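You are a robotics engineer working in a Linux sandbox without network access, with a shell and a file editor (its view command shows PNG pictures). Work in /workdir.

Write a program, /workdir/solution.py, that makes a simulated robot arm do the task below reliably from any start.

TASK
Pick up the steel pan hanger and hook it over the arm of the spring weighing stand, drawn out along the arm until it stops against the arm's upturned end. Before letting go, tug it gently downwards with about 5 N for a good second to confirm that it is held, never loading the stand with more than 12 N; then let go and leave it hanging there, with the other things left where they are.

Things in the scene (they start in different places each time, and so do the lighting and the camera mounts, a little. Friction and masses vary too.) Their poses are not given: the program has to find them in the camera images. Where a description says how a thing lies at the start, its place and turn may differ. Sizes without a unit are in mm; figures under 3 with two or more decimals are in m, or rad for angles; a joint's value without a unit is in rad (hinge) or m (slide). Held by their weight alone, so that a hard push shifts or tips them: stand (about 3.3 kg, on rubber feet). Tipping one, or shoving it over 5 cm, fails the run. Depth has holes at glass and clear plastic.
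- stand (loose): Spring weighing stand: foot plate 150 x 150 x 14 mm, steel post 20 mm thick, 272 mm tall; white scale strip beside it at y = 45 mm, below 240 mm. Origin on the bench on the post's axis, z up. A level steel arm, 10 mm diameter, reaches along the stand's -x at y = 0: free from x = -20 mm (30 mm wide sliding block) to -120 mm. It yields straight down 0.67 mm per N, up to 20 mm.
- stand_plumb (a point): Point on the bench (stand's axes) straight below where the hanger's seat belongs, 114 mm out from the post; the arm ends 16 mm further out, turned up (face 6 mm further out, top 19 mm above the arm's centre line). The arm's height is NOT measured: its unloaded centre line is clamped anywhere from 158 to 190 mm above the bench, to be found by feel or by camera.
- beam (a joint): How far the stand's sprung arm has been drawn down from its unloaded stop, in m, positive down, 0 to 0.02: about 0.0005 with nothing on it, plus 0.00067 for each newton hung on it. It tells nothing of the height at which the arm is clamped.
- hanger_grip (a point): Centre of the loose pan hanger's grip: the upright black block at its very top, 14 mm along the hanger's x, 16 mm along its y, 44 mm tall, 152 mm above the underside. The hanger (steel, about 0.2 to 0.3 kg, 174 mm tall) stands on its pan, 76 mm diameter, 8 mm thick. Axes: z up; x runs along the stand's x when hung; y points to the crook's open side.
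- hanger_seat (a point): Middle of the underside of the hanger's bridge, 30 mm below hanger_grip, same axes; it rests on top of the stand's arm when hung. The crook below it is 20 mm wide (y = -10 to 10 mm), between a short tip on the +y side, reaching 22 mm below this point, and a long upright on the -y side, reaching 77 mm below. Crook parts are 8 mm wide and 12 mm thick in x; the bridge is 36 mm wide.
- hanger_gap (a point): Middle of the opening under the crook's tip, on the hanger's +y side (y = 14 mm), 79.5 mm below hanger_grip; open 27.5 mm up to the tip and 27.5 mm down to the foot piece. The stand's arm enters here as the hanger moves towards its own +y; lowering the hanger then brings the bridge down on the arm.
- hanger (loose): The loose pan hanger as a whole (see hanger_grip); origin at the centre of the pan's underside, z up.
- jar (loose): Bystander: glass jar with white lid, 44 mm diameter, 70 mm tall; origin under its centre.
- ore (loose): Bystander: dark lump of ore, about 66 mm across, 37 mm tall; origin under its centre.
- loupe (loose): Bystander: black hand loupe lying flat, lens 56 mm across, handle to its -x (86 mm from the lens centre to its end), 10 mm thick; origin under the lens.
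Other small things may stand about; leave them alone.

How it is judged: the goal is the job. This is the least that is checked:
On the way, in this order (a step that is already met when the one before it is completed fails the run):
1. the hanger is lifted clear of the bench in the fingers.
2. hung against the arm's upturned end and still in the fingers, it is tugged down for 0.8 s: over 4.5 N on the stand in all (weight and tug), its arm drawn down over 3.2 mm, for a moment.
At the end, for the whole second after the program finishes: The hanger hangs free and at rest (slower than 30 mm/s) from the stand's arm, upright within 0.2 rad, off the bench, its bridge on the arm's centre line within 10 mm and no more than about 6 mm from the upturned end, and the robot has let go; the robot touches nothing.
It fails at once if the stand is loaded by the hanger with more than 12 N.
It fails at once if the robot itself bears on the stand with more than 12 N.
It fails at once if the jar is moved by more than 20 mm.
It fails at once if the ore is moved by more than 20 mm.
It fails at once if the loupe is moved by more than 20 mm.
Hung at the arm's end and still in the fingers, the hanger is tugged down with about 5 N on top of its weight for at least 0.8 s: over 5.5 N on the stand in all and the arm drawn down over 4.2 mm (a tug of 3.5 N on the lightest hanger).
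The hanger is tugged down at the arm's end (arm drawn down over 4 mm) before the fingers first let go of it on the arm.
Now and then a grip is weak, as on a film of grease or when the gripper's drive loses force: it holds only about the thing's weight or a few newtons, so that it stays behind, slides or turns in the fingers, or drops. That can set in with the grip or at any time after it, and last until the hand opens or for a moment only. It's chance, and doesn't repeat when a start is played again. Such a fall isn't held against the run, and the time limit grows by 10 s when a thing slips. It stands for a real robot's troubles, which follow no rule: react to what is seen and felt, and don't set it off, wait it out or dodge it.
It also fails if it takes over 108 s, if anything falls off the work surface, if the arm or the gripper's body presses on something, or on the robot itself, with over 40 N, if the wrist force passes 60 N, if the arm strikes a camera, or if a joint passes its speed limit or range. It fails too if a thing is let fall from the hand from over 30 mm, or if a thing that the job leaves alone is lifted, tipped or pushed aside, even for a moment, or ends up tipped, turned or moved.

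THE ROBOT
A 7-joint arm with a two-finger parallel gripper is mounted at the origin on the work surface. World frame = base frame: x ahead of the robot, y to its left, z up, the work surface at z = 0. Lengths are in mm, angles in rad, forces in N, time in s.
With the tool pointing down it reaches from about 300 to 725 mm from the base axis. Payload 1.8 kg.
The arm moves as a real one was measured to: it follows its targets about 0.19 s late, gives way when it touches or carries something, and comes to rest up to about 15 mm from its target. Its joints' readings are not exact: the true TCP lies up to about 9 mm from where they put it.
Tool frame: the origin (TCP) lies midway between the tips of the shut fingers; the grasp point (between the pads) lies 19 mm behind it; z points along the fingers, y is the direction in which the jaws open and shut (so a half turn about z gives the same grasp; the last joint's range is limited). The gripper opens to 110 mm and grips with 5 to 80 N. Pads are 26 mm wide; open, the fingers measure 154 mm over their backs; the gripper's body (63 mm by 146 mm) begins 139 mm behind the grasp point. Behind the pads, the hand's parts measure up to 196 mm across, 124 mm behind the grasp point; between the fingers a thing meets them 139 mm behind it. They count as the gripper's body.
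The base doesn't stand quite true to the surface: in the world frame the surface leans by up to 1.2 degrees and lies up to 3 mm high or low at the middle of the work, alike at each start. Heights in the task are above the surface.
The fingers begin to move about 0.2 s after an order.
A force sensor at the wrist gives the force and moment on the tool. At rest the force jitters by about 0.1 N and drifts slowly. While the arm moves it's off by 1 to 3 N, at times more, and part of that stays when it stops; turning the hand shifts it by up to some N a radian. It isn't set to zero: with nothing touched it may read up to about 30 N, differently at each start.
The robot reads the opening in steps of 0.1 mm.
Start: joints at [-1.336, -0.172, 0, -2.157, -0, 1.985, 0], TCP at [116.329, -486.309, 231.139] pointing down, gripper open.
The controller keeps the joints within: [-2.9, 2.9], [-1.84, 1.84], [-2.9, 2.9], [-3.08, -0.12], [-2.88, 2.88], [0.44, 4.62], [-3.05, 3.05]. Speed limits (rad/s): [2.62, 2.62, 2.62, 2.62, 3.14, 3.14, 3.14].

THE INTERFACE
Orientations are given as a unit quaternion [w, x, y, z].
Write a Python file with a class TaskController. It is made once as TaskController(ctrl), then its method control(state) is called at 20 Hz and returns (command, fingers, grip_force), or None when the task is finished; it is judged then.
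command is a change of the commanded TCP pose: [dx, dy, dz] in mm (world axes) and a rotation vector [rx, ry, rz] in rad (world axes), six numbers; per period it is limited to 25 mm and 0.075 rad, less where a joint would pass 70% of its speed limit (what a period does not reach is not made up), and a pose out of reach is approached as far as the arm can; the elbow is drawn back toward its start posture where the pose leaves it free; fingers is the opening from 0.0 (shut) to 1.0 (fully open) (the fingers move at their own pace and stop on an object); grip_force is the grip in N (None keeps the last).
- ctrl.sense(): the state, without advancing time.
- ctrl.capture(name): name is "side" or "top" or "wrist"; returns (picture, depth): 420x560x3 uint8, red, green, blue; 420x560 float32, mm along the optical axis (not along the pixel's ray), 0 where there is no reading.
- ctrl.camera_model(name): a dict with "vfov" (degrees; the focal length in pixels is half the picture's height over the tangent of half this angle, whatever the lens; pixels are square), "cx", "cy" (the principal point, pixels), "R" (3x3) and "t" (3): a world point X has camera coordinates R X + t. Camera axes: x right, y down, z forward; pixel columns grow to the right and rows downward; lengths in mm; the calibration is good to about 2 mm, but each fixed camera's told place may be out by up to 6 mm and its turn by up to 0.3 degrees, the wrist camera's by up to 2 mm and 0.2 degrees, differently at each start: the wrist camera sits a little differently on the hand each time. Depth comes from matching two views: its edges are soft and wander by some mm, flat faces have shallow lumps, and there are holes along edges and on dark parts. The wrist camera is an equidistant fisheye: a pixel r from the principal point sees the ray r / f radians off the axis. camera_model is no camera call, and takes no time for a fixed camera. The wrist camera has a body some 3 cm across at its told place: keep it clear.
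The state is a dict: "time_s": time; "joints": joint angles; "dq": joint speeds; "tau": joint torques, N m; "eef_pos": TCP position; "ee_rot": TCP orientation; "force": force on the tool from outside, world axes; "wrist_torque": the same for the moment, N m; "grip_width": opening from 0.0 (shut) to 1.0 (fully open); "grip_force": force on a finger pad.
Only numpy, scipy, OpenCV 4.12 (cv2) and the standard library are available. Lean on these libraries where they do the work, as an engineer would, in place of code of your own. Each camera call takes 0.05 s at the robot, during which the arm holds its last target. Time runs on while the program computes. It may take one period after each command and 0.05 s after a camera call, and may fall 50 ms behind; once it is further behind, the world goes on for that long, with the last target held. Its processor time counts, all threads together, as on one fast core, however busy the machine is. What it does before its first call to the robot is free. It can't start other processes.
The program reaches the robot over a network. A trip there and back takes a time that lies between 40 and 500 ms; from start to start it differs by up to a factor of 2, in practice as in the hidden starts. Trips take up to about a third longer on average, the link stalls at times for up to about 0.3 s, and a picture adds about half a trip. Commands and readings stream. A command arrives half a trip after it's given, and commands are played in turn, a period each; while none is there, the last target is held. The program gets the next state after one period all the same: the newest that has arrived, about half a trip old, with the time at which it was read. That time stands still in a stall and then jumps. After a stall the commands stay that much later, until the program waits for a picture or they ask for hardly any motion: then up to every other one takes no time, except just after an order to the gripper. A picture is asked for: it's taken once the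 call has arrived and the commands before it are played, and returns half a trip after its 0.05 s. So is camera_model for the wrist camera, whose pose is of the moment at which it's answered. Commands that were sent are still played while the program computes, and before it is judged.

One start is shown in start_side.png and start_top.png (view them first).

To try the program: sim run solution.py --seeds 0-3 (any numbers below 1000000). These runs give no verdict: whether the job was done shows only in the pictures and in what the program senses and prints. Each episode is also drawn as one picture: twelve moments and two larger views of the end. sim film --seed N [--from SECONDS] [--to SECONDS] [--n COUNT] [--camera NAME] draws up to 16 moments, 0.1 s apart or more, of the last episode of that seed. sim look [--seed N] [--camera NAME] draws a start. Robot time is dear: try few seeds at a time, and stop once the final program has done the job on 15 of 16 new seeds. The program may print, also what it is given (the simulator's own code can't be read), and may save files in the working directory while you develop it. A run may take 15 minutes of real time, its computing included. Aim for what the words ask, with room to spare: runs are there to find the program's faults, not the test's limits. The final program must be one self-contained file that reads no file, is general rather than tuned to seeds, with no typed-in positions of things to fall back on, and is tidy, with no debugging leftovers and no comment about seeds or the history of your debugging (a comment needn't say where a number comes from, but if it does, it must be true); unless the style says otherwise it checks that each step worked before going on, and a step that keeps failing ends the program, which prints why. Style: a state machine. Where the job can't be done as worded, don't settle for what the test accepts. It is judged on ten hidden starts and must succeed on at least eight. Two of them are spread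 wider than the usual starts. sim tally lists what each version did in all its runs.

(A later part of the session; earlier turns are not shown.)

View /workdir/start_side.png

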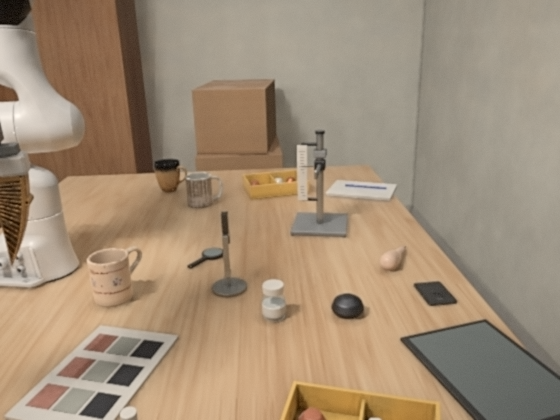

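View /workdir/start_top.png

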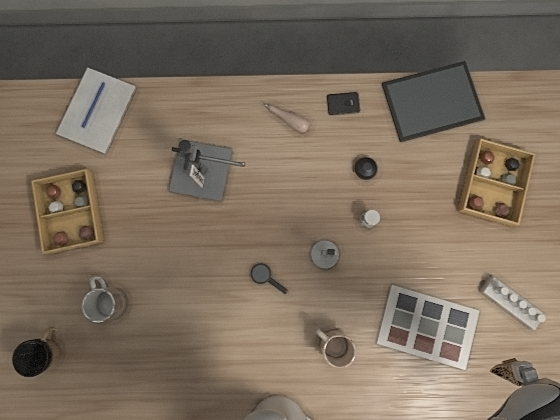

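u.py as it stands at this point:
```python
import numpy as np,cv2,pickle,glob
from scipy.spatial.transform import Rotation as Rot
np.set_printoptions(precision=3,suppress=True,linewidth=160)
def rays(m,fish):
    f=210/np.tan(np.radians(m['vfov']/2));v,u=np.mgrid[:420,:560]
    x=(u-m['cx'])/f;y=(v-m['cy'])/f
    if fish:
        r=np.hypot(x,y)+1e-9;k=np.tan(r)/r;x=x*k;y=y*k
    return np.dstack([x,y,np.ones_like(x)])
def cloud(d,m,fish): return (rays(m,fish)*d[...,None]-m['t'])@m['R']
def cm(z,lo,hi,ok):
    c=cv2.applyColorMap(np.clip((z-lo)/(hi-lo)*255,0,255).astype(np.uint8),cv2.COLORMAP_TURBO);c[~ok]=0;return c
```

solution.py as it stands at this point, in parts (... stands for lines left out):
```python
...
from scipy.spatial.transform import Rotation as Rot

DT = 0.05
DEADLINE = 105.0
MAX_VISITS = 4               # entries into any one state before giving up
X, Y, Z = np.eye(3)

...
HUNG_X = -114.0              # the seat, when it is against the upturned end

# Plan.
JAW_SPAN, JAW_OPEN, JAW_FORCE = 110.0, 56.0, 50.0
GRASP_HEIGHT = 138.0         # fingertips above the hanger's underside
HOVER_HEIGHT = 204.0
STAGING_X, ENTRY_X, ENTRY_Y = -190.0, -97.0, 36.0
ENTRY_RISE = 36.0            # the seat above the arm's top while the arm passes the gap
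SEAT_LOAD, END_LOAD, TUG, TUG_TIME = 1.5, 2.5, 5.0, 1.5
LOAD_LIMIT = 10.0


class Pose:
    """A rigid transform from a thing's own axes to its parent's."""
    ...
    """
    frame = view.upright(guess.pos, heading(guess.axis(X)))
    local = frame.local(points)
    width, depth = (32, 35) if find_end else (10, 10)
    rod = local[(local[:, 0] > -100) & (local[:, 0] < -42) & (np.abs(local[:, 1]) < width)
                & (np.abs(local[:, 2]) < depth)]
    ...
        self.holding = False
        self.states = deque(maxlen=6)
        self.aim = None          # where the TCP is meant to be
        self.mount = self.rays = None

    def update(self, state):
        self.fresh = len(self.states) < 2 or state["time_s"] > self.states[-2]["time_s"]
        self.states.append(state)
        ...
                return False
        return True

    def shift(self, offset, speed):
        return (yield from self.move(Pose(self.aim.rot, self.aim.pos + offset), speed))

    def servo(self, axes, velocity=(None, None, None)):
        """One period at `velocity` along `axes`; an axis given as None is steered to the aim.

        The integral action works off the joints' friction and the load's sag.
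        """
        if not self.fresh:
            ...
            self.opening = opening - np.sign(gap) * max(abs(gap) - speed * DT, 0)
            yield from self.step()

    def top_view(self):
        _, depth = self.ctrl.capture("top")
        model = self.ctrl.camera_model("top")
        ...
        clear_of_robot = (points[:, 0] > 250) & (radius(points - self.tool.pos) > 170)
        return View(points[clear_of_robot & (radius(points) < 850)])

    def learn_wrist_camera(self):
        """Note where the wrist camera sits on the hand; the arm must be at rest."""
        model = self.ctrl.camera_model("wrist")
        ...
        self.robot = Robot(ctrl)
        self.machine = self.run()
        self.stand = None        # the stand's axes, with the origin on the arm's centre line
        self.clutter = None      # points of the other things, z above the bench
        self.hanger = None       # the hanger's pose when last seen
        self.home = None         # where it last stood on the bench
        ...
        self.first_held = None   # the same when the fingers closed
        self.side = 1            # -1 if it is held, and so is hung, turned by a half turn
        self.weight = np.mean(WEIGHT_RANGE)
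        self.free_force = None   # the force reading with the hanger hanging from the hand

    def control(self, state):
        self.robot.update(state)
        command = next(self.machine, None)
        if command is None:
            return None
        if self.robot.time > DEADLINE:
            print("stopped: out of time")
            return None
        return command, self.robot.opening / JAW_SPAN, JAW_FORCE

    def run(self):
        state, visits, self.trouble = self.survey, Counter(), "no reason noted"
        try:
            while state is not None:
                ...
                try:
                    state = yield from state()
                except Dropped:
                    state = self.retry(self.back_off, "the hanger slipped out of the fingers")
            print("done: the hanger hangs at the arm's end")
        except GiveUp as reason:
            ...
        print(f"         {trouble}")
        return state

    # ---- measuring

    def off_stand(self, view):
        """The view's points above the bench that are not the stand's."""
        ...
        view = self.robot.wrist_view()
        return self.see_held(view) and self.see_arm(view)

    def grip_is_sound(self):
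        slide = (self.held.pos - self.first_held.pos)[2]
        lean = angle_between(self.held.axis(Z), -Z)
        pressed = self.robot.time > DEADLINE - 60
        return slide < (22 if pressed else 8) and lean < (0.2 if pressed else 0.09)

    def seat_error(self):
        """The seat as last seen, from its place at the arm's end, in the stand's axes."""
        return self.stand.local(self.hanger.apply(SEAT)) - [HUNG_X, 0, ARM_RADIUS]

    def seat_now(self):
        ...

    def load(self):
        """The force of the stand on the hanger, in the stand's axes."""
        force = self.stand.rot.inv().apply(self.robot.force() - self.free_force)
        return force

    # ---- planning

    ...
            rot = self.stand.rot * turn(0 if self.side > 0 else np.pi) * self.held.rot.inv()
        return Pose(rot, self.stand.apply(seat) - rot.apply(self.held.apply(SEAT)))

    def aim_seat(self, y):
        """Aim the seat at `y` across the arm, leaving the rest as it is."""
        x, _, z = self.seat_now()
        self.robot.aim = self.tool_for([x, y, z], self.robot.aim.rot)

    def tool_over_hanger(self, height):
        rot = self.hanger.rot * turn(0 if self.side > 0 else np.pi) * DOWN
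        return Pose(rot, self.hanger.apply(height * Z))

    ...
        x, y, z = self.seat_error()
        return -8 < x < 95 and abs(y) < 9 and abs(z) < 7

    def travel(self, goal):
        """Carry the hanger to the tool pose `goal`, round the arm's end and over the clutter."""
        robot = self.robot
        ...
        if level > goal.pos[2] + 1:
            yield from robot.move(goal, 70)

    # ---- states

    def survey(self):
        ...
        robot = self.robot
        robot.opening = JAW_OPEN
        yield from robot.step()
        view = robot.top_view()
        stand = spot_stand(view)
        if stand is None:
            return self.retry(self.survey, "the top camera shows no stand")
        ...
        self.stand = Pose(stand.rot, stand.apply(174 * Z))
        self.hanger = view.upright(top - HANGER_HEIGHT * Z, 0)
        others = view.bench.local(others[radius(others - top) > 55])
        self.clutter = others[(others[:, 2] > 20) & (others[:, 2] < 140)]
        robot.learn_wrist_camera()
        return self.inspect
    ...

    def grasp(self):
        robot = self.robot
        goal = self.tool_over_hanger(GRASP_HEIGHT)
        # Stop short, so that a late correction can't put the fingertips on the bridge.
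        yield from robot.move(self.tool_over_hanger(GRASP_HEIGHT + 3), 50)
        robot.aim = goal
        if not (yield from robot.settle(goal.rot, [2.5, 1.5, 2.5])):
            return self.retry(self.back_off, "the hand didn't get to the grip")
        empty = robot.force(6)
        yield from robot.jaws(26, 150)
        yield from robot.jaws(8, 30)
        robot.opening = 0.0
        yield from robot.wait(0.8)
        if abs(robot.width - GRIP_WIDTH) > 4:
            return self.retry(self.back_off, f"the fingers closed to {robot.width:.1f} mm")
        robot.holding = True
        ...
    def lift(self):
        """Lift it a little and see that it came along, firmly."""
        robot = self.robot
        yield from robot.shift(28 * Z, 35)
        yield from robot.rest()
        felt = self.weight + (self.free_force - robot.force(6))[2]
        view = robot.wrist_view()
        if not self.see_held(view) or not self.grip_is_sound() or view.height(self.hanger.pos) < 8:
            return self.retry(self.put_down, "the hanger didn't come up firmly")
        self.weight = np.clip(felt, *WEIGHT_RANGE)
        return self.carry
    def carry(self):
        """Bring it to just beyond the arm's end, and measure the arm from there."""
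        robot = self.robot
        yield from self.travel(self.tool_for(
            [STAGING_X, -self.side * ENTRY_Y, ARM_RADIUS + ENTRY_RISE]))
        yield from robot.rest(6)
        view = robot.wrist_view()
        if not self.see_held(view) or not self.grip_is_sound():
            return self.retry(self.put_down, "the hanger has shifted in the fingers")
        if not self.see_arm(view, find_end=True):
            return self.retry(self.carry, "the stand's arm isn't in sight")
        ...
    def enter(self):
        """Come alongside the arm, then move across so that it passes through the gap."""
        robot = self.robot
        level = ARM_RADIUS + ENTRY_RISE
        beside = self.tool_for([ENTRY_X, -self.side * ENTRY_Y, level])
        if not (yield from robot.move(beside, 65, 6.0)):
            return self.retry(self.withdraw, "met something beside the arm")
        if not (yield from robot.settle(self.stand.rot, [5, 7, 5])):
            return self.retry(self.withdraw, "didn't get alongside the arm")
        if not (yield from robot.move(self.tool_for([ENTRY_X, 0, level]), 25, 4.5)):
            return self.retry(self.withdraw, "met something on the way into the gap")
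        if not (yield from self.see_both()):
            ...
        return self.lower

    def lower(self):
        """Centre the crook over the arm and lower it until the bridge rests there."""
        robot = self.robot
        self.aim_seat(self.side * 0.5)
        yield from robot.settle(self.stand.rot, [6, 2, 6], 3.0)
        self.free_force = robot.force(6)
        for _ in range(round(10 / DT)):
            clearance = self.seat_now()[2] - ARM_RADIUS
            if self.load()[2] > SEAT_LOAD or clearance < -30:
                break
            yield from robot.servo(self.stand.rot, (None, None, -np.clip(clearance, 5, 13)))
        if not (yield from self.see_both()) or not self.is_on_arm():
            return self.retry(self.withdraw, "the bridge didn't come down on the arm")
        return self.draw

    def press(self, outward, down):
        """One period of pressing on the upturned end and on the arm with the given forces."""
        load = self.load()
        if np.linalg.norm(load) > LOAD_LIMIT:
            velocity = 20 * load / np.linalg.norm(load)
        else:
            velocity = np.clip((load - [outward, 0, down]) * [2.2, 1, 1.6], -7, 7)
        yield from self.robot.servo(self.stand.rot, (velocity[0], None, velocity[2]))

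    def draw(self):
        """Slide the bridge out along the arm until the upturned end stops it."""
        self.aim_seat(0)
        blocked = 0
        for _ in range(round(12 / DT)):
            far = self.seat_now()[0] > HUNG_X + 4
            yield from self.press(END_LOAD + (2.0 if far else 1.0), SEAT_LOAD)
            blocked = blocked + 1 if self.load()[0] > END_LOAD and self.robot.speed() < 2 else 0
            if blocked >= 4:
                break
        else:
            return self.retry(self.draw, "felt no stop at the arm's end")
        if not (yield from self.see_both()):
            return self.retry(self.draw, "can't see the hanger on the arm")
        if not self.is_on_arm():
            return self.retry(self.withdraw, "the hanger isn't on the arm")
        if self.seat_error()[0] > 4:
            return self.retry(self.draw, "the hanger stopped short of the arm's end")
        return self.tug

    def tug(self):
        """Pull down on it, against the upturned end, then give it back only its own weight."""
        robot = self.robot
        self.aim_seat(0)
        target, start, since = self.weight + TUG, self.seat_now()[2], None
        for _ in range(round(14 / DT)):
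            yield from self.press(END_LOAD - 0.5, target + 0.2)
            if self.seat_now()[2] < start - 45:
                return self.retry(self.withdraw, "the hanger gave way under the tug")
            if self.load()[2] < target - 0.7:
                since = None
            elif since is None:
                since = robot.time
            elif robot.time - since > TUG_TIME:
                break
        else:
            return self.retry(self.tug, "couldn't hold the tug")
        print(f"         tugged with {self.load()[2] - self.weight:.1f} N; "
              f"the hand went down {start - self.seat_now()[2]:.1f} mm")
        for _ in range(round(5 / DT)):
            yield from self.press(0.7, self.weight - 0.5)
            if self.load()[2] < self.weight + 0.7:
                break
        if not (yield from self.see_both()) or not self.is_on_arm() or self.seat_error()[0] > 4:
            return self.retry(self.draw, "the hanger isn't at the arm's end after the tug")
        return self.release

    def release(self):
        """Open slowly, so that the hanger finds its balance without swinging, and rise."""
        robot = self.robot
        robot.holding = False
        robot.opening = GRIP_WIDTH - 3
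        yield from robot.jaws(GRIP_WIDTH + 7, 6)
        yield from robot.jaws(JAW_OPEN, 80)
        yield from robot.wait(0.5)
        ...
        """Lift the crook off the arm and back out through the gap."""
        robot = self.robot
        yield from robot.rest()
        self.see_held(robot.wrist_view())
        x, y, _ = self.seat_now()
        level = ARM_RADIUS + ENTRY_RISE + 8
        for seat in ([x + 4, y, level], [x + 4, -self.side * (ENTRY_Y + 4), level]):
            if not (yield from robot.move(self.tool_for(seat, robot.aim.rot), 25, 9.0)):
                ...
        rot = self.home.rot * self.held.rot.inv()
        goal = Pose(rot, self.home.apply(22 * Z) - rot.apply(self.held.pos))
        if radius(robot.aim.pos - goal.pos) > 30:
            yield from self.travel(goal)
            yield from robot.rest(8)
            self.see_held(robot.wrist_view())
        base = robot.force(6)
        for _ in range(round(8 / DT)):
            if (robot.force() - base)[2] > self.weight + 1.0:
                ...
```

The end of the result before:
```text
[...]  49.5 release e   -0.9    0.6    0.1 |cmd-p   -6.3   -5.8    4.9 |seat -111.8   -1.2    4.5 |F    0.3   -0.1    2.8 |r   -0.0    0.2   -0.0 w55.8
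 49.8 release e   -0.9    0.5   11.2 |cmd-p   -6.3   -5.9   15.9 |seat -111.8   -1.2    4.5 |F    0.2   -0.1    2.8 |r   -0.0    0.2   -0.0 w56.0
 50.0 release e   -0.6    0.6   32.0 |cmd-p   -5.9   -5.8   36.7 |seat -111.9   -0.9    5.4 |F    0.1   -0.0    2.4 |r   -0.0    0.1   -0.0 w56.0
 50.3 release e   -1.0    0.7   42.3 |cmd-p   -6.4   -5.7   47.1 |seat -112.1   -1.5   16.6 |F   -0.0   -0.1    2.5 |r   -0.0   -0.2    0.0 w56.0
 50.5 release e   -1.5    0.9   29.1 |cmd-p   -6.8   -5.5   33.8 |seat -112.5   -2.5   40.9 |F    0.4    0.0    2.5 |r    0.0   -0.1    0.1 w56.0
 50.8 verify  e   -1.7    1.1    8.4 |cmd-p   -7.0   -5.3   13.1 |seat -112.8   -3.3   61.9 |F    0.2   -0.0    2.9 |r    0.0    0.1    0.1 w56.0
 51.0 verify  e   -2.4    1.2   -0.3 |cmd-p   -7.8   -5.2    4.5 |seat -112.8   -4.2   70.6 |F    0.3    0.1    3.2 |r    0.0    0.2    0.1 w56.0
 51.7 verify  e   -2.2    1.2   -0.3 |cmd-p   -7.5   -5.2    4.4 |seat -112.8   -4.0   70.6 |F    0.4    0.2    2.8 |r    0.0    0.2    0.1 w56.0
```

```bash
cd /workdir; cat > t5.py <<'E'
from u import *
out=[]
L=[]
for f in glob.glob('data/r*.pkl'):
    log,pics,models=pickle.load(open(f,'rb'))
    L+=[(p[1],models['top']) for p in pics if p[0]=='top']
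for f in glob.glob('data/p*.pkl'): L.append(pickle.load(open(f,'rb'))['top'])
for (im,D),m in L:
    P=cloud(D,m,False);h=P[...,2];ok=(D>0)&(P[...,0]>300)&(P[...,1]>-100)
    print([int((ok&(h>a)&(h<300)).sum()) for a in (200,220,240,254)],h[ok].max())
    v,u=np.median(np.argwhere(ok&(h>200)),0).astype(int)
    c=lambda a:cv2.resize(a[v-30:v+40,u-30:u+60],None,fx=3,fy=3,interpolation=0)
    out.append(np.vstack([c(im[...,::-1]),c(cm(h,0,290,D>0))]))
cv2.imwrite('m.png',np.hstack(out))
E
python3 t5.py
```

View /workdir/m.png

```text
[118, 80, 57, 51] 284.02613516243895
[132, 93, 70, 60] 282.041459294294
[142, 104, 65, 48] 276.37978646551136
[179, 120, 65, 52] 273.3708332216022
[175, 133, 75, 54] 273.0425464880071
[296, 189, 113, 77] 277.3733173306253
[127, 96, 71, 54] 283.30862622422404
```

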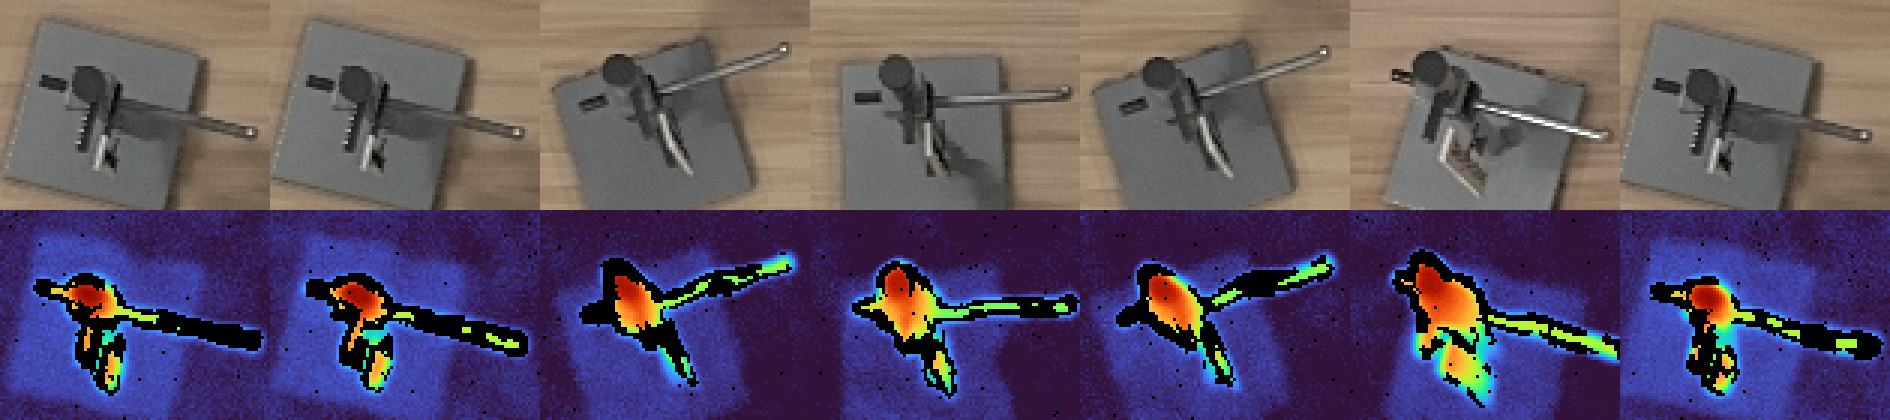

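```bash
cd /workdir; python3 - <<'E'
s=open('solution.py').read()
def rep(a,b):
    global s
    assert s.count(a)==1,(s.count(a),a)
    s=s.replace(a,b)
def between(a,b,new):
    global s
    i=s.index(a);j=s.index(b,i);s=s[:i]+new+s[j:]
rep("DEADLINE = 105.0\n","TIME_LIMIT, SLIP_ALLOWANCE = 106.0, 10.0\n")
rep("STAGING_X, ENTRY_X, ENTRY_Y = -190.0, -97.0, 36.0\nENTRY_RISE = 36.0            # the seat above the arm's top while the arm passes the gap\n",
"STAGING_X, ENTRY_X, ENTRY_Y = -195.0, -97.0, 36.0\nENTRY_LEVELS = (45.0, 60.0)  # range of the seat above the arm's centre as it passes the gap\nCLEARANCE = 35.0             # planned under the pan; the loaded arm sags by up to half of it\n")
rep("width, depth = (32, 35)","width, depth = (38, 35)")
between("    def top_view(self):","    def learn_wrist",'''    def top_points(self):
        """What the top camera sees of the work area."""
        _, depth = self.ctrl.capture("top")
        model = self.ctrl.camera_model("top")
        seen = depth > 0
        rays = pixel_rays(model, depth.shape, False)
        points = camera_pose(model).apply(rays[seen] * depth[seen, None])
        clear_of_robot = (points[:, 0] > 250) & (radius(points - self.tool.pos) > 170)
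        return points[clear_of_robot & (radius(points) < 850)]

''')
rep('''    def shift(self, offset, speed):
        return (yield from self.move(Pose(self.aim.rot, self.aim.pos + offset), speed))
''','''    def shift(self, offset, speed):
        yield from self.move(Pose(self.aim.rot, self.aim.pos + offset), speed)

    def take_stock(self):
        """At rest: plan on from where the tool is, so that the next move makes up its error."""
        self.aim = self.tool
''')
rep('''        self.clutter = None ''','''        self.scans = []          # the top camera's points, picture by picture
        self.clutter = None ''')
rep('''hanging from the hand

''','''hanging from the hand
        self.deadline = TIME_LIMIT
        self.trouble = None      # what last went wrong

''')
rep("        self.mount = self.rays = None\n","        self.mount = self.rays = None\n        self.fresh = self.time = self.width = self.tool = None\n")
rep('''> DEADLINE:
            print("stopped: out of time")''','''> self.deadline:
            print(f"stopped: out of time (last trouble: {self.trouble})")''')
rep('''state, visits, self.trouble = self.survey, Counter(), "no reason noted"''','state, visits = self.survey, Counter()')
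rep('''state = self.retry(self.back_off, "the hanger slipped out of the fingers")''','''state = self.slipped(self.back_off, "the hanger slipped out of the fingers")''')
rep('''    # ---- measuring
''','''    def slipped(self, state, trouble):
        self.deadline = TIME_LIMIT + SLIP_ALLOWANCE
        return self.retry(state, trouble)

    # ---- measuring
''')
between("    def grip_is_sound","    def seat_error",'''    def grip_is_sound(self):
        """Has the hanger kept its place in the fingers? Lenient if there's no time to regrip."""
        slide = (self.held.pos - self.first_held.pos)[2]
        lean = angle_between(self.held.axis(Z), -Z)
        if self.robot.time > self.deadline - 60:
            return slide < 22 and lean < 0.2
        return slide < 6 and lean < 0.09

''')
rep('''        force = self.stand.rot.inv().apply(self.robot.force() - self.free_force)
        return force
''','''        return self.stand.rot.inv().apply(self.robot.force() - self.free_force)
''')
between("    def travel(self","    # ---- states",'''    def clear_level(self, route):
        """The lowest TCP height at which the pan clears the clutter all along `route`."""
        track = np.vstack([np.linspace(a, b, 40) for a, b in zip(route, route[1:])])
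        below = cKDTree(track[:, :2]).query(self.clutter[:, :2])[0] < PAN_RADIUS + 28
        return self.clutter[below, 2].max(initial=0) + CLEARANCE + self.held.pos[2]

    def travel(self, goal):
        """Carry the hanger to above the tool pose `goal`, round the arm and over the clutter."""
        robot = self.robot
        route = [robot.aim.pos, goal.pos]
        for index, end in ((1, robot.aim.pos), (-1, goal.pos)):
            x, y, z = self.stand.local(end)
            if x > STAGING_X + 25:
                route.insert(index, self.stand.apply([STAGING_X, y, z]))
        level = max(self.clear_level(route), robot.aim.pos[2], goal.pos[2])
        yield from robot.shift((level - robot.aim.pos[2]) * Z, 90)
        yield from robot.wait(0.2)
        for point in route[1:-1]:
            yield from robot.move(Pose(robot.aim.rot, [*point[:2], level]), 100)
        yield from robot.move(Pose(goal.rot, [*goal.pos[:2], level]), 130)

''')
rep('''        view = robot.top_view()
''','''        # Thin parts come and go in the depth, so several pictures are pooled.
        self.scans += [robot.top_points() for _ in range(3)]
        view = View(np.vstack(self.scans))
''')
rep("(others[:, 2] < 140)]","(others[:, 2] < 125)]")
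between("        goal = self.tool_over_hanger(GRASP_HEIGHT)","        empty =",'''        goal = self.tool_over_hanger(GRASP_HEIGHT)
        x, y, _ = self.stand.local(goal.pos)
        if x > -150 and 12 < abs(y) < 70:
            robot.opening = JAW_NARROW
        robot.take_stock()
        if not ((yield from robot.move(goal, 45, 6.0))
                and (yield from robot.settle(goal.rot, [2.5, 1.5, 2.5]))):
            return self.retry(self.back_off, "the hand didn't get to the grip")
''')
rep("JAW_SPAN, JAW_OPEN, JAW_FORCE = 110.0, 56.0, 50.0","JAW_SPAN, JAW_OPEN, JAW_FORCE = 110.0, 56.0, 50.0\nJAW_NARROW = 32.0            # for a hanger that has come down beside the arm")
rep("if abs(robot.width - GRIP_WIDTH) > 4:","if not GRIP_WIDTH - 6 < robot.width < GRIP_WIDTH + 4:")
rep("robot.shift(28 * Z, 35)","robot.shift(36 * Z, 40)")
rep('''self.retry(self.put_down, "the hanger didn't come''','''self.slipped(self.put_down, "the hanger didn't come''')
rep('''self.retry(self.put_down, "the hanger has''','''self.slipped(self.put_down, "the hanger has''')
rep('''        yield from self.travel(self.tool_for(
            [STAGING_X, -self.side * ENTRY_Y, ARM_RADIUS + ENTRY_RISE]))
''','''        yield from self.travel(self.tool_for([STAGING_X, -self.side * ENTRY_Y, ENTRY_LEVELS[1]]))
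''')
between("        level = ARM_RADIUS + ENTRY_RISE\n        beside","        if not (yield from robot.move(self.tool_for([ENTRY_X, 0",'''        robot.take_stock()
        low = [self.tool_for([ENTRY_X, y, 0]).pos for y in (-self.side * ENTRY_Y, 0)]
        level = np.clip(self.clear_level(low) - low[0][2], *ENTRY_LEVELS)
        beside = self.tool_for([ENTRY_X, -self.side * ENTRY_Y, level])
        route = [beside]
        if self.clear_level([robot.aim.pos, beside.pos]) > beside.pos[2] + 10:
            route.insert(0, Pose(beside.rot, [*beside.pos[:2], robot.aim.pos[2]]))
        for goal in route:
            if not (yield from robot.move(goal, 65, 6.0)):
                return self.retry(self.withdraw, "met something beside the arm")
        if not (yield from robot.settle(self.stand.rot, [7, 8, 8])):
            return self.retry(self.withdraw, "didn't get alongside the arm")
        robot.take_stock()
''')
between("        self.aim_seat(self.side * 0.5)","        if not (yield from self.see_both()) or not self.is_on_arm():\n            return self.retry(self.withdraw, \"the bridge",'''        self.free_force = robot.force(1)
        for _ in range(round(12 / DT)):
            _, y, z = self.seat_now() - ARM_RADIUS * Z
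            if self.load()[2] > SEAT_LOAD or z < -30:
                break
            # Until the tip is past the arm, keep the arm nearer the upright, and wait if it isn't.
            passing = z > 18
            self.aim_seat(self.side * 1.5 if passing else 0)
            pace = 0 if passing and z < 34 and self.side * y < -3 else np.clip(z, 5, 13)
            yield from robot.servo(self.stand.rot, (None, None, -pace))
''')
between("    def aim_seat(self","    def tool_over",'''    def aim_seat(self, y):
        """Aim the seat at `y` across the arm, leaving the rest of the aim as it is."""
        aim = self.robot.aim
        x, _, z = self.stand.local((aim * self.held).apply(SEAT))
        self.robot.aim = self.tool_for([x, y, z], aim.rot)

''')
rep('''        """Centre the crook over the arm and lower it until the bridge rests there."""
        robot = self.robot
''','''        """Centre the crook over the arm and lower it until the bridge rests there."""
        robot = self.robot
        robot.aim = Pose(robot.aim.rot, robot.tool.pos)
''')
rep("self.free_force = robot.force(1)","self.free_force = robot.force(6)")
between("        load = self.load()\n        if np.linalg","    def release",'''        load = self.load()
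        along, _, up = np.clip((load - [outward, 0, down]) * [2.2, 0, 1.7], -7, 7)
        if self.seat_now()[0] < HUNG_X - OVERRUN:
            along = max(along, 2.0)      # a weak grip must not be drawn off the hanger
        if np.linalg.norm(load) > LOAD_LIMIT:
            along, _, up = 20 * load / np.linalg.norm(load)
        yield from self.robot.servo(self.stand.rot, (along, None, up))

    def draw(self):
        """Slide the bridge out along the arm until the upturned end stops it."""
        self.aim_seat(0)
        blocked = 0
        for _ in range(round(10 / DT)):
            left = self.seat_now()[0] - HUNG_X
            yield from self.press(END_LOAD + (2.0 if left > 4 else 0.8), SEAT_LOAD)
            blocked = blocked + 1 if self.load()[0] > END_LOAD and self.robot.speed() < 2 else 0
            if blocked >= 3 or left < -OVERRUN:
                break
        if not (yield from self.see_both()):
            return self.retry(self.draw, "can't see the hanger on the arm")
        if not self.is_on_arm():
            return self.retry(self.withdraw, "the hanger isn't on the arm")
        if self.seat_error()[0] > (6 if blocked else 3):
            return self.retry(self.draw, "the hanger stopped short of the arm's end")
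        # The touch places the end more exactly than the camera did.
        self.stand.pos = self.stand.apply(self.seat_error()[0] * X)
        return self.tug

    def tug(self):
        """Pull down on it, against the upturned end, then give it back only its own weight.

        If the grip is weak the fingers slide down until their tips bear on the bridge,
        and the tug goes on from there.
        """
        robot = self.robot
        self.aim_seat(0)
        target, start, since = self.weight + TUG, self.seat_now()[2], None
        for _ in range(round(14 / DT)):
            yield from self.press(END_LOAD - 0.5, target)
            if self.seat_now()[2] < start - 45:
                return self.retry(self.withdraw, "the hanger gave way under the tug")
            if self.load()[2] < target - 0.8:
                since = None
            elif since is None:
                since = robot.time
            elif robot.time - since > TUG_TIME:
                break
        else:
            return self.retry(self.tug, "couldn't hold the tug")
        print(f"         tugged with {self.load()[2] - self.weight:.1f} N; "
              f"the hand went down {start - self.seat_now()[2]:.1f} mm")
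        for _ in range(round(5 / DT)):
            yield from self.press(0.8, self.weight - 1.0)
            if self.load()[2] < self.weight + 1.0:
                break
        if not (yield from self.see_both()) or not self.is_on_arm() or self.seat_error()[0] > 3:
            return self.retry(self.draw, "the hanger isn't at the arm's end after the tug")
        return self.release

''')
rep("LOAD_LIMIT = 10.0\n","LOAD_LIMIT = 10.0\nOVERRUN = 4.0                # how far the hand may go past the end as it was seen\n")
rep("level = ARM_RADIUS + ENTRY_RISE + 8","level = np.mean(ENTRY_LEVELS)")
rep("""        self.see_held(robot.wrist_view())
        x, y, _ = self.seat_now()""","""        self.see_held(robot.wrist_view())
        robot.take_stock()
        x, y, _ = self.seat_now()""")
rep('''            yield from self.travel(goal)
            yield from robot.rest(8)
            self.see_held(robot.wrist_view())
''','''            yield from self.travel(goal)
            yield from robot.move(goal, 60)
            yield from robot.rest(8)
''')
open('solution.py','w').write(s)
E
cat solution.py tail.py > dev.py; sim run dev.py --seeds 3-6 > o.txt; sim run dev.py --seeds 0 >> o.txt; cat o.txt | cut -c1-170
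```

```text
seed 3: ran (53.63 s, 0.68 s of it while the program computed)
  peaks (forces smoothed over 0.04 s; joint_speed as a share of its limit): {'wrist_N': 5.87, 'joint_speed': 0.48}
  printed:
      0.0 s  survey
      0.0 s  inspect
          H True 4.2 [487.  -76.7   0.9] yaw -70 lean 0.2 seat_tool [ 40.5 -97.1 112.1] ax [-0.003 -0.024] err [-60.1 187.3 -53.7] w 56.0
      4.2 s  hover
          H True 6.6 [489.5 -75.3   3.2] yaw -68 lean 0.5 seat_tool [ 7.  -6.4 79.6] ax [-0.009  0.013] err [-60.4 185.5 -51.4] w 56.0
      6.6 s  grasp
     12.1 s  lift
          H True 14.1 [492.2 -74.   32.1] yaw -68 lean 1.0 seat_tool [-2.6  0.3 16.2] ax [ 0.006 -0.004] err [-59.  184.6 -22.5] w 13.7
     14.1 s  carry
          H True 19.6 [706.2 -46.2 107. ] yaw 102 lean 2.8 seat_tool [-2.7 -0.1 16.2] ax [ 0.012 -0.007] err [-79.  -33.   51.5] w 13.7
          A True [640.1 129.4 163.7] yaw 95.0 h 162.6 err [-71.4 -50.4  56.1] W 2.22
     19.6 s  enter
          H True 24.6 [648.5  31.  104.2] yaw 94 lean 0.6 seat_tool [-2.7 -0.3 16.1] ax [ 0.003 -0.003] err [16.   0.3 55.6] w 13.7
          A True [642.2 129.6 166.7] yaw 94.4 h 162.8 err [16.1  1.2 52.9] W 2.22
     24.6 s  lower
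          H True 31.1 [652.3  30.3  49.8] yaw 94 lean 0.3 seat_tool [-2.5  0.1 16.1] ax [ 0.004 -0.003] err [16.  -1.2 -1.5] w 13.7
          A True [643.6 129.7 165.6] yaw 92.3 h 161.5 err [16.  -3.4 -0.2] W 2.22
     31.1 s  draw
          H True 36.4 [647.8  19.3  49.9] yaw 98 lean 1.0 seat_tool [-2.3 -0.5 16.2] ax [-0.002 -0.01 ] err [ 3.1  2.2 -0.3] w 13.7
          A True [642.4 129.7 165.4] yaw 93.7 h 161.7 err [ 3.1  3.7 -0.2] W 2.22
     36.4 s  tug
             tugged with 5.8 N; the hand went down 5.1 mm
          H True 45.8 [653.1  19.   49.1] yaw 94 lean 0.7 seat_tool [-2.5 -0.2 16.2] ax [-0.003 -0.004] err [ 0.1 -1.3 -1. ] w 13.7
          A True [641.1 132.8 164.8] yaw 94.1 h 161.2 err [ 0.1 -1.5 -0.4] W 2.22
     45.8 s  release
     49.7 s  verify
          H True 50.6 [652.4  14.8  49.4] yaw 90 lean 0.9 seat_tool [-1.4  2.4 79.6] ax [0.008 0.025] err [-2.  -2.6 -0.2] w 56.0
          H True 51.0 [652.3  14.5  49.4] yaw 91 lean 1.1 seat_tool [-1.2  2.4 79.6] ax [0.013 0.027] err [-1.8 -2.6 -0.3] w 56.0
          H True 51.5 [652.3  14.4  49.4] yaw 90 lean 1.0 seat_tool [-1.4  2.2 79.6] ax [0.011 0.025] err [-2.  -2.5 -0.3] w 56.0
          H True 51.9 [651.5  13.8  49.4] yaw 91 lean 1.4 seat_tool [-1.5  2.2 79.6] ax [0.015 0.031] err [-2.1 -2.5 -0.3] w 56.0
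          A True [642.2 132.8 164.6] yaw 93.7 h 161.2 err [-2.1 -2.4 -0.3] W 2.22
             seat -2.1 mm from the end, -2.4 mm across; lean 0.024 rad
    done: the hanger hangs at the arm's end
    id 673
seed 4: ran (53.18 s, 0.75 s of it while the program computed)
  peaks (forces smoothed over 0.04 s; joint_speed as a share of its limit): {'wrist_N': 6.54, 'joint_speed': 0.3}
  printed:
      0.0 s  survey
      0.0 s  inspect
          H True 4.7 [488.2  -6.3  -1.2] yaw 59 lean 0.4 seat_tool [ 45.7 -91.1 114.6] ax [-0.005 -0.021] err [-108.6   67.1  -53.1] w 56.0
      4.7 s  hover
          H True 6.9 [491.5  -6.4   1.4] yaw 63 lean 0.8 seat_tool [ 2.3  8.6 79.3] ax [ 0.015 -0.029] err [-106.3   64.9  -50.6] w 56.0
      6.9 s  grasp
     12.3 s  lift
          H True 14.2 [498.   -3.9  29.9] yaw 63 lean 1.3 seat_tool [ 1.6  0.5 15.8] ax [-0.01 -0.  ] err [-104.1   61.9  -22.2] w 13.7
     14.2 s  carry
          H True 17.4 [597.9  -1.9 101.4] yaw 81 lean 1.2 seat_tool [ 1.7  0.6 15.8] ax [-0.01  -0.006] err [-88.2 -36.9  49. ] w 13.7
          A True [594.3 200.7 177.1] yaw 76.9 h 178.1 err [-82.5 -45.3  38. ] W 2.54
     17.4 s  enter
          H True 22.0 [576.2 109.4 113.3] yaw 77 lean 1.3 seat_tool [ 1.5 -0.6 15.7] ax [-0.011 -0.004] err [21.5 -4.3 52.1] w 13.7
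          A True [598.9 199.7 179.9] yaw 74.2 h 178.0 err [21.8 -4.  49.7] W 2.54
     22.0 s  lower
          H True 28.5 [578.  109.   62.3] yaw 78 lean 0.2 seat_tool [ 1.5 -0.1 15.7] ax [-0.011 -0.008] err [22.1 -1.5 -1.3] w 13.7
          A True [593.4 201.2 178.8] yaw 78.4 h 176.8 err [21.9 -0.6 -0.2] W 2.54
     28.5 s  draw
          H True 34.5 [574.4  88.5  62.7] yaw 78 lean 0.1 seat_tool [ 1.7  0.4 15.8] ax [-0.015 -0.002] err [ 0.5 -1.4 -0. ] w 13.7
          A True [595.9 200.7 179.1] yaw 76.1 h 177.4 err [ 0.5 -3.2 -0.3] W 2.54
     34.5 s  tug
             tugged with 5.4 N; the hand went down 5.7 mm
          H True 45.3 [568.8  89.3  61.2] yaw 79 lean 0.3 seat_tool [ 1.7 -0.9 15.7] ax [-0.014 -0.01 ] err [ 0.3  2.  -1.7] w 13.7
          A True [595.1 201.4 177.9] yaw 76.9 h 176.3 err [ 0.3  2.5 -0.5] W 2.54
     45.3 s  release
     49.1 s  verify
          H True 50.1 [571.6  86.2  61.6] yaw 79 lean 1.0 seat_tool [ 3.3  0.9 76.5] ax [-0.018 -0.044] err [-1.8  1.5 -0.3] w 56.0
          H True 50.5 [572.1  85.8  61.4] yaw 80 lean 1.1 seat_tool [ 3.6  1.7 76.6] ax [-0.014 -0.043] err [-1.5  0.7 -0.4] w 56.0
          H True 51.0 [572.1  85.7  61.6] yaw 79 lean 1.2 seat_tool [ 3.1  1.2 76.5] ax [-0.016 -0.046] err [-1.9  1.1 -0.3] w 56.0
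          H True 51.5 [570.8  86.2  61.5] yaw 79 lean 0.8 seat_tool [ 3.4  0.8 76.5] ax [-0.016 -0.039] err [-1.7  1.6 -0.3] w 56.0
          A True [597.5 200.9 177.9] yaw 76.1 h 176.6 err [-1.8  2.5 -0.5] W 2.54
             seat -1.8 mm from the end, 2.5 mm across; lean 0.014 rad
    done: the hanger hangs at the arm's end
    id 411
seed 5: ran (107.6 s, 1.49 s of it while the program computed)
  peaks (forces smoothed over 0.04 s; joint_speed as a share of its limit): {'wrist_N': 5.25, 'joint_speed': 0.46}
  printed:
      0.0 s  survey
      0.0 s  inspect
          H True 4.6 [ 488.9 -163.4   -0.5] yaw -54 lean 0.4 seat_tool [ 49.2 -97.3 113.1] ax [ 0.002 -0.012] err [-358.1   96.6  -55.5] w 56.0
      4.6 s  hover
          H True 7.1 [ 490.  -164.6    1.2] yaw -54 lean 0.3 seat_tool [ 8.7 -0.2 80.5] ax [-0.02  -0.007] err [-358.8   95.8  -53.8] w 56.0
      7.1 s  grasp
     13.1 s  lift
          H True 15.2 [ 490.6 -164.4   29.5] yaw -53 lean 0.5 seat_tool [-2.3  0.7 17.3] ax [ 0.006 -0.006] err [-357.5   96.7  -25.5] w 13.7
     15.2 s  carry
          H True 20.5 [628.5 109.  108.3] yaw 85 lean 2.5 seat_tool [-2.2  0.9 17.5] ax [0.002 0.003] err [-85.3 -33.4  51. ] w 13.7
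          A True [609.6 304.7 162.2] yaw 84.1 h 161.3 err [-82.9 -39.6  59.8] W 2.70
     20.5 s  enter
          H True 25.5 [597.2 206.8 105.6] yaw 79 lean 1.0 seat_tool [-1.3 -6.4  9.5] ax [-0.008 -0.006] err [16.8  2.2 59.2] w 13.7
          A True [609.9 304.7 165.6] yaw 84.7 h 161.3 err [17.1  3.4 56.4] W 2.70
     25.5 s  lower
          H True 31.4 [602.9 205.7  54.8] yaw 78 lean 1.0 seat_tool [-1.1 -5.7  9.5] ax [-0.008 -0.016] err [15.9  2.6  5.5] w 13.7
          A True [609.  304.8 163.6] yaw 83.9 h 159.0 err [15.9  0.3  7.6] W 2.70
             the bridge didn't come down on the arm
     31.4 s  withdraw
          H True 32.5 [602.6 206.5  54.6] yaw 76 lean 0.9 seat_tool [-0.8 -6.   9.6] ax [-0.011 -0.016] err [16.2  0.7  7.5] w 13.7
     40.7 s  carry
          H True 44.0 [636.4  98.9 104. ] yaw 90 lean 1.8 seat_tool [-1.9 -3.7  9.6] ax [ 0.001 -0.052] err [-84.4 -45.1  55.2] w 13.7
          A True [608.3 306.5 162.9] yaw 85.2 h 161.4 err [-87.3 -41.2  55. ] W 2.70
     44.0 s  enter
          H True 49.0 [605.3 215.2  96.7] yaw 82 lean 2.8 seat_tool [-1.3 -5.4  9.6] ax [-0.003 -0.012] err [23.1 -8.9 49.7] w 13.7
          A True [611.6 306.2 165.3] yaw 82.4 h 161.3 err [ 23.7 -10.1  47.6] W 2.70
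     49.0 s  lower
          H True 54.6 [597.  216.   54.7] yaw 82 lean 2.3 seat_tool [-1.2 -5.8  9.5] ax [-0.006 -0.014] err [23.   0.5  5.9] w 13.7
          A True [608.8 306.6 163.6] yaw 83.7 h 159.4 err [23.  -0.3  7.6] W 2.70
             the bridge didn't come down on the arm
     54.6 s  withdraw
          H True 55.7 [597.  216.6  54.5] yaw 80 lean 2.3 seat_tool [-0.8 -5.9  9.6] ax [-0.009 -0.014] err [23.3 -0.1  7.5] w 13.7
     62.6 s  carry
          H True 66.1 [626.3 108.9 105.8] yaw 88 lean 0.5 seat_tool [-1.6 -3.5  9.4] ax [ 0.001 -0.055] err [-79.9 -36.7  57.2] w 13.7
          A True [609.9 305.6 162.8] yaw 83.7 h 161.3 err [-79.3 -35.3  57.3] W 2.70
     66.1 s  enter
          H True 71.0 [605.6 213.   96.5] yaw 83 lean 2.8 seat_tool [-1.6 -5.3  9.6] ax [ 0.003 -0.014] err [22.5 -9.9 49.5] w 13.7
          A True [612.4 305.4 165.3] yaw 82.2 h 161.4 err [22.9 -9.9 47.3] W 2.70
     71.0 s  lower
          H True 76.6 [597.7 214.4  54.4] yaw 81 lean 2.3 seat_tool [-1.3 -5.1  9.5] ax [-0.    -0.016] err [23.1  0.2  5.6] w 13.7
          A True [611.3 305.5 163.4] yaw 81.9 h 159.2 err [23.1 -1.5  7.5] W 2.70
             the bridge didn't come down on the arm
     76.6 s  withdraw
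          H True 77.7 [597.4 216.1  54.2] yaw 78 lean 2.4 seat_tool [-1.  -5.5  9.7] ax [-0.011 -0.016] err [23.4 -1.1  7.3] w 13.7
     84.3 s  carry
          H True 87.8 [621.7 102.9 108.1] yaw 87 lean 1.3 seat_tool [-1.9 -3.4  9.5] ax [ 0.002 -0.056] err [-82.5 -35.6  59.6] w 13.7
          A True [612.1 305.4 162.9] yaw 82.1 h 161.3 err [-82.9 -34.1  59.5] W 2.70
     87.8 s  enter
          H True 93.0 [610.6 207.4  96.8] yaw 82 lean 3.2 seat_tool [-2.1  1.   9.4] ax [-0.001 -0.005] err [ 19.  -16.8  49.6] w 13.7
          A True [613.  305.2 165.3] yaw 81.3 h 161.3 err [ 19.4 -17.1  47.5] W 2.70
     93.0 s  lower
          H True 98.4 [587.5 211.9  55.5] yaw 83 lean 2.1 seat_tool [-1.8 -5.4  9.5] ax [-0.002 -0.02 ] err [18.5  9.6  6.9] w 13.7
          A True [608.6 305.9 164. ] yaw 84.0 h 159.8 err [18.8  9.5  8.1] W 2.70
             the bridge didn't come down on the arm
     98.4 s  withdraw
          H True 99.5 [588.2 211.5  55.6] yaw 84 lean 2.0 seat_tool [-2.1 -4.7  9.3] ax [-0.002 -0.021] err [18.5  8.8  8.2] w 13.7
    stopped: out of time (last trouble: the bridge didn't come down on the arm)
    id 1116
seed 6: ran (65.58 s, 0.97 s of it while the program computed)
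  peaks (forces smoothed over 0.04 s; joint_speed as a share of its limit): {'wrist_N': 5.34, 'joint_speed': 0.32}
  printed:
      0.0 s  survey
      0.0 s  inspect
          H True 3.4 [ 438.2 -317.3    3. ] yaw 28 lean 0.1 seat_tool [ 44.  -99.8 107.9] ax [-0.002  0.   ] err [-456.5  202.7  -54.1] w 56.0
      3.4 s  hover
          H True 5.8 [ 440.4 -319.3    5. ] yaw 26 lean 0.3 seat_tool [-0.8 11.8 80.2] ax [ 0.009 -0.017] err [-458.2  200.5  -52.2] w 56.0
      5.8 s  grasp
     11.5 s  lift
             the hanger slipped out of the fingers
     12.8 s  back_off
     15.1 s  inspect
          H True 17.7 [ 440.4 -322.1    2.7] yaw 25 lean 0.4 seat_tool [  25.5 -110.6  112.7] ax [-0.006  0.008] err [-461.3  201.7  -54.4] w 56.0
     17.7 s  hover
          H True 19.9 [ 442.8 -322.5    5. ] yaw 26 lean 0.4 seat_tool [ 9.2  5.  84.6] ax [0.001 0.006] err [-461.1  198.2  -52.1] w 56.0
     19.9 s  grasp
     23.8 s  lift
          H True 25.7 [ 453.2 -328.2   29.6] yaw 26 lean 1.4 seat_tool [ 0.9  0.4 16.8] ax [-0.002 -0.004] err [-465.6  190.9  -27.6] w 12.4
     25.7 s  carry
          H True 31.6 [652.7  74.4 105.9] yaw 94 lean 1.5 seat_tool [ 0.8  0.3 16.8] ax [-0.003 -0.002] err [-84.5 -37.3  46.5] w 12.4
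          A True [611.2 266.7 193.6] yaw 85.6 h 188.3 err [-76.6 -53.6  25.3] W 2.00
     31.6 s  enter
          H True 36.1 [605.5 166.2 118.1] yaw 84 lean 1.7 seat_tool [ 1.  -0.4 16.7] ax [-0.007 -0.002] err [15.7 -3.1 40.1] w 12.4
          A True [611.1 266.8 196.9] yaw 86.6 h 188.3 err [15.8 -1.6 37.2] W 2.00
     36.1 s  lower
          H True 42.1 [608.7 167.5  79.8] yaw 84 lean 0.3 seat_tool [ 0.9  0.3 16.6] ax [-0.007  0.004] err [16.1 -1.4 -1.2] w 12.4
          A True [609.4 266.8 195.4] yaw 87.3 h 186.9 err [16.1 -2.   0.4] W 2.00
     42.1 s  draw
          H True 47.7 [605.5 155.5  79.9] yaw 85 lean 0.7 seat_tool [ 1.3 -0.1 16.7] ax [-0.013 -0.01 ] err [2.4 1.7 0.4] w 12.4
          A True [609.8 266.8 195.5] yaw 87.0 h 187.3 err [2.4 1.6 0.3] W 2.00
     47.7 s  tug
             tugged with 4.8 N; the hand went down 4.5 mm
          H True 57.6 [609.4 154.6  79.8] yaw 85 lean 0.2 seat_tool [ 1.1  0.3 16.7] ax [-0.011  0.006] err [ 0.3 -2.9  0.1] w 12.4
          A True [608.6 269.3 195.4] yaw 87.9 h 187.1 err [ 0.3 -2.6  0.2] W 2.00
     57.6 s  release
     61.4 s  verify
          H True 62.4 [606.4 153.1  79.6] yaw 83 lean 2.3 seat_tool [ 3.   2.2 84.1] ax [-0.015  0.041] err [-1.5 -4.4 -0.1] w 56.0
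          H True 62.9 [607.  153.   79.7] yaw 82 lean 1.9 seat_tool [ 3.  2. 84.] ax [-0.015  0.034] err [-1.5 -4.2  0.1] w 56.0
          H True 63.3 [607.2 152.   79.8] yaw 83 lean 1.8 seat_tool [ 2.8  2.  83.9] ax [-0.008  0.032] err [-1.7 -4.1  0.1] w 56.0
          H True 63.8 [606.8 152.1  79.8] yaw 85 lean 2.2 seat_tool [ 3.   2.4 83.9] ax [-0.007  0.039] err [-1.6 -4.6  0.1] w 56.0
          A True [612.2 269.1 195.2] yaw 86.0 h 186.8 err [-1.5 -4.8  0.2] W 2.00
             seat -1.5 mm from the end, -4.8 mm across; lean 0.039 rad
    done: the hanger hangs at the arm's end
    id 2770
seed 3 drawn, picture: /workdir/pics/film_13_3.png
seed 4 drawn, picture: /workdir/pics/film_13_4.png
seed 5 drawn, picture: /workdir/pics/film_13_5.png
seed 6 drawn, picture: /workdir/pics/film_13_6.png
4 run
seed 0: ran (56.44 s, 0.72 s of it while the program computed)
  peaks (forces smoothed over 0.04 s; joint_speed as a share of its limit): {'wrist_N': 5.35, 'joint_speed': 0.4}
  printed:
      0.0 s  survey
      0.0 s  inspect
          H True 5.5 [673.6 -18.4   4.6] yaw 162 lean 0.2 seat_tool [  35.3 -101.8  105.6] ax [-0.    -0.005] err [-118.2  -35.3  -51.6] w 56.0
      5.5 s  hover
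          H True 7.8 [674.4 -16.7   7.2] yaw 160 lean 0.4 seat_tool [ 5.8 -7.8 78.9] ax [-0.002  0.018] err [-116.8  -36.4  -49. ] w 56.0
      7.8 s  grasp
     13.6 s  lift
          H True 15.6 [677.1 -17.1  35.5] yaw 162 lean 1.1 seat_tool [-0.4  1.  17.5] ax [-0.001  0.004] err [-117.3  -36.2  -20.8] w 13.6
     15.6 s  carry
          H True 19.7 [602.2  31.7 107.7] yaw -101 lean 2.4 seat_tool [-0.4  0.2 17.5] ax [-0.001  0.003] err [-79.8  37.5  51.4] w 13.6
          A True [673.3 209.2 188.6] yaw 74.3 h 183.3 err [-76.3  17.   34.6] W 2.38
     19.7 s  enter
          H True 25.6 [656.7 116.6 125.3] yaw -107 lean 0.3 seat_tool [-0.5  1.4 17.4] ax [-0.     0.003] err [20.9 -6.9 52.7] w 13.6
          A True [674.  209.  190.9] yaw 74.3 h 183.2 err [21.1 -6.4 50.7] W 2.38
     25.6 s  lower
          H True 32.4 [650.5 117.1  73.4] yaw -106 lean 0.5 seat_tool [-0.4  1.  17.5] ax [-0.002  0.   ] err [20.7  0.9 -1.1] w 13.6
          A True [672.7 209.4 189.6] yaw 74.7 h 182.0 err [20.7  0.2  0.3] W 2.38
     32.4 s  draw
          H True 37.9 [646.1 100.1  73.7] yaw -105 lean 0.4 seat_tool [-0.2  1.5 17.3] ax [-0.003  0.001] err [ 1.6 -0.6  0.5] w 13.6
          A True [671.9 209.6 189.6] yaw 75.3 h 182.6 err [ 1.5 -0.2  0.3] W 2.38
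     37.9 s  tug
             tugged with 5.0 N; the hand went down 5.2 mm
          H True 48.4 [645.   99.   72.7] yaw -106 lean 0.3 seat_tool [-0.5  1.  17.4] ax [0.001 0.003] err [ 0.   0.4 -0.8] w 13.6
          A True [671.5 211.3 188.7] yaw 75.7 h 181.6 err [0.  0.4 0.2] W 2.38
     48.4 s  release
     52.2 s  verify
          H True 53.3 [648.6  96.7  72.9] yaw -106 lean 1.1 seat_tool [-0.  -0.1 80.6] ax [-0.008 -0.021] err [-1.5 -1.3  0.3] w 56.0
          H True 53.8 [648.2  96.8  72.9] yaw -105 lean 1.1 seat_tool [ 0.  -0.6 80.6] ax [-0.007 -0.021] err [-1.4 -0.8  0.3] w 56.0
          H True 54.2 [646.5  95.9  72.9] yaw -107 lean 0.9 seat_tool [-0.5 -1.2 80.6] ax [-0.    -0.015] err [-1.9 -0.2  0.3] w 56.0
          H True 54.7 [648.   96.8  72.8] yaw -104 lean 1.1 seat_tool [-0.1 -0.8 80.7] ax [-0.007 -0.022] err [-1.5 -0.6  0.2] w 56.0
          A True [673.1 210.9 188.8] yaw 75.7 h 181.7 err [-1.5  1.   0. ] W 2.38
             seat -1.5 mm from the end, 1.0 mm across; lean 0.020 rad
    done: the hanger hangs at the arm's end
    id 1719
seed 0 drawn, picture: /workdir/pics/film_14_0.png
1 run
```

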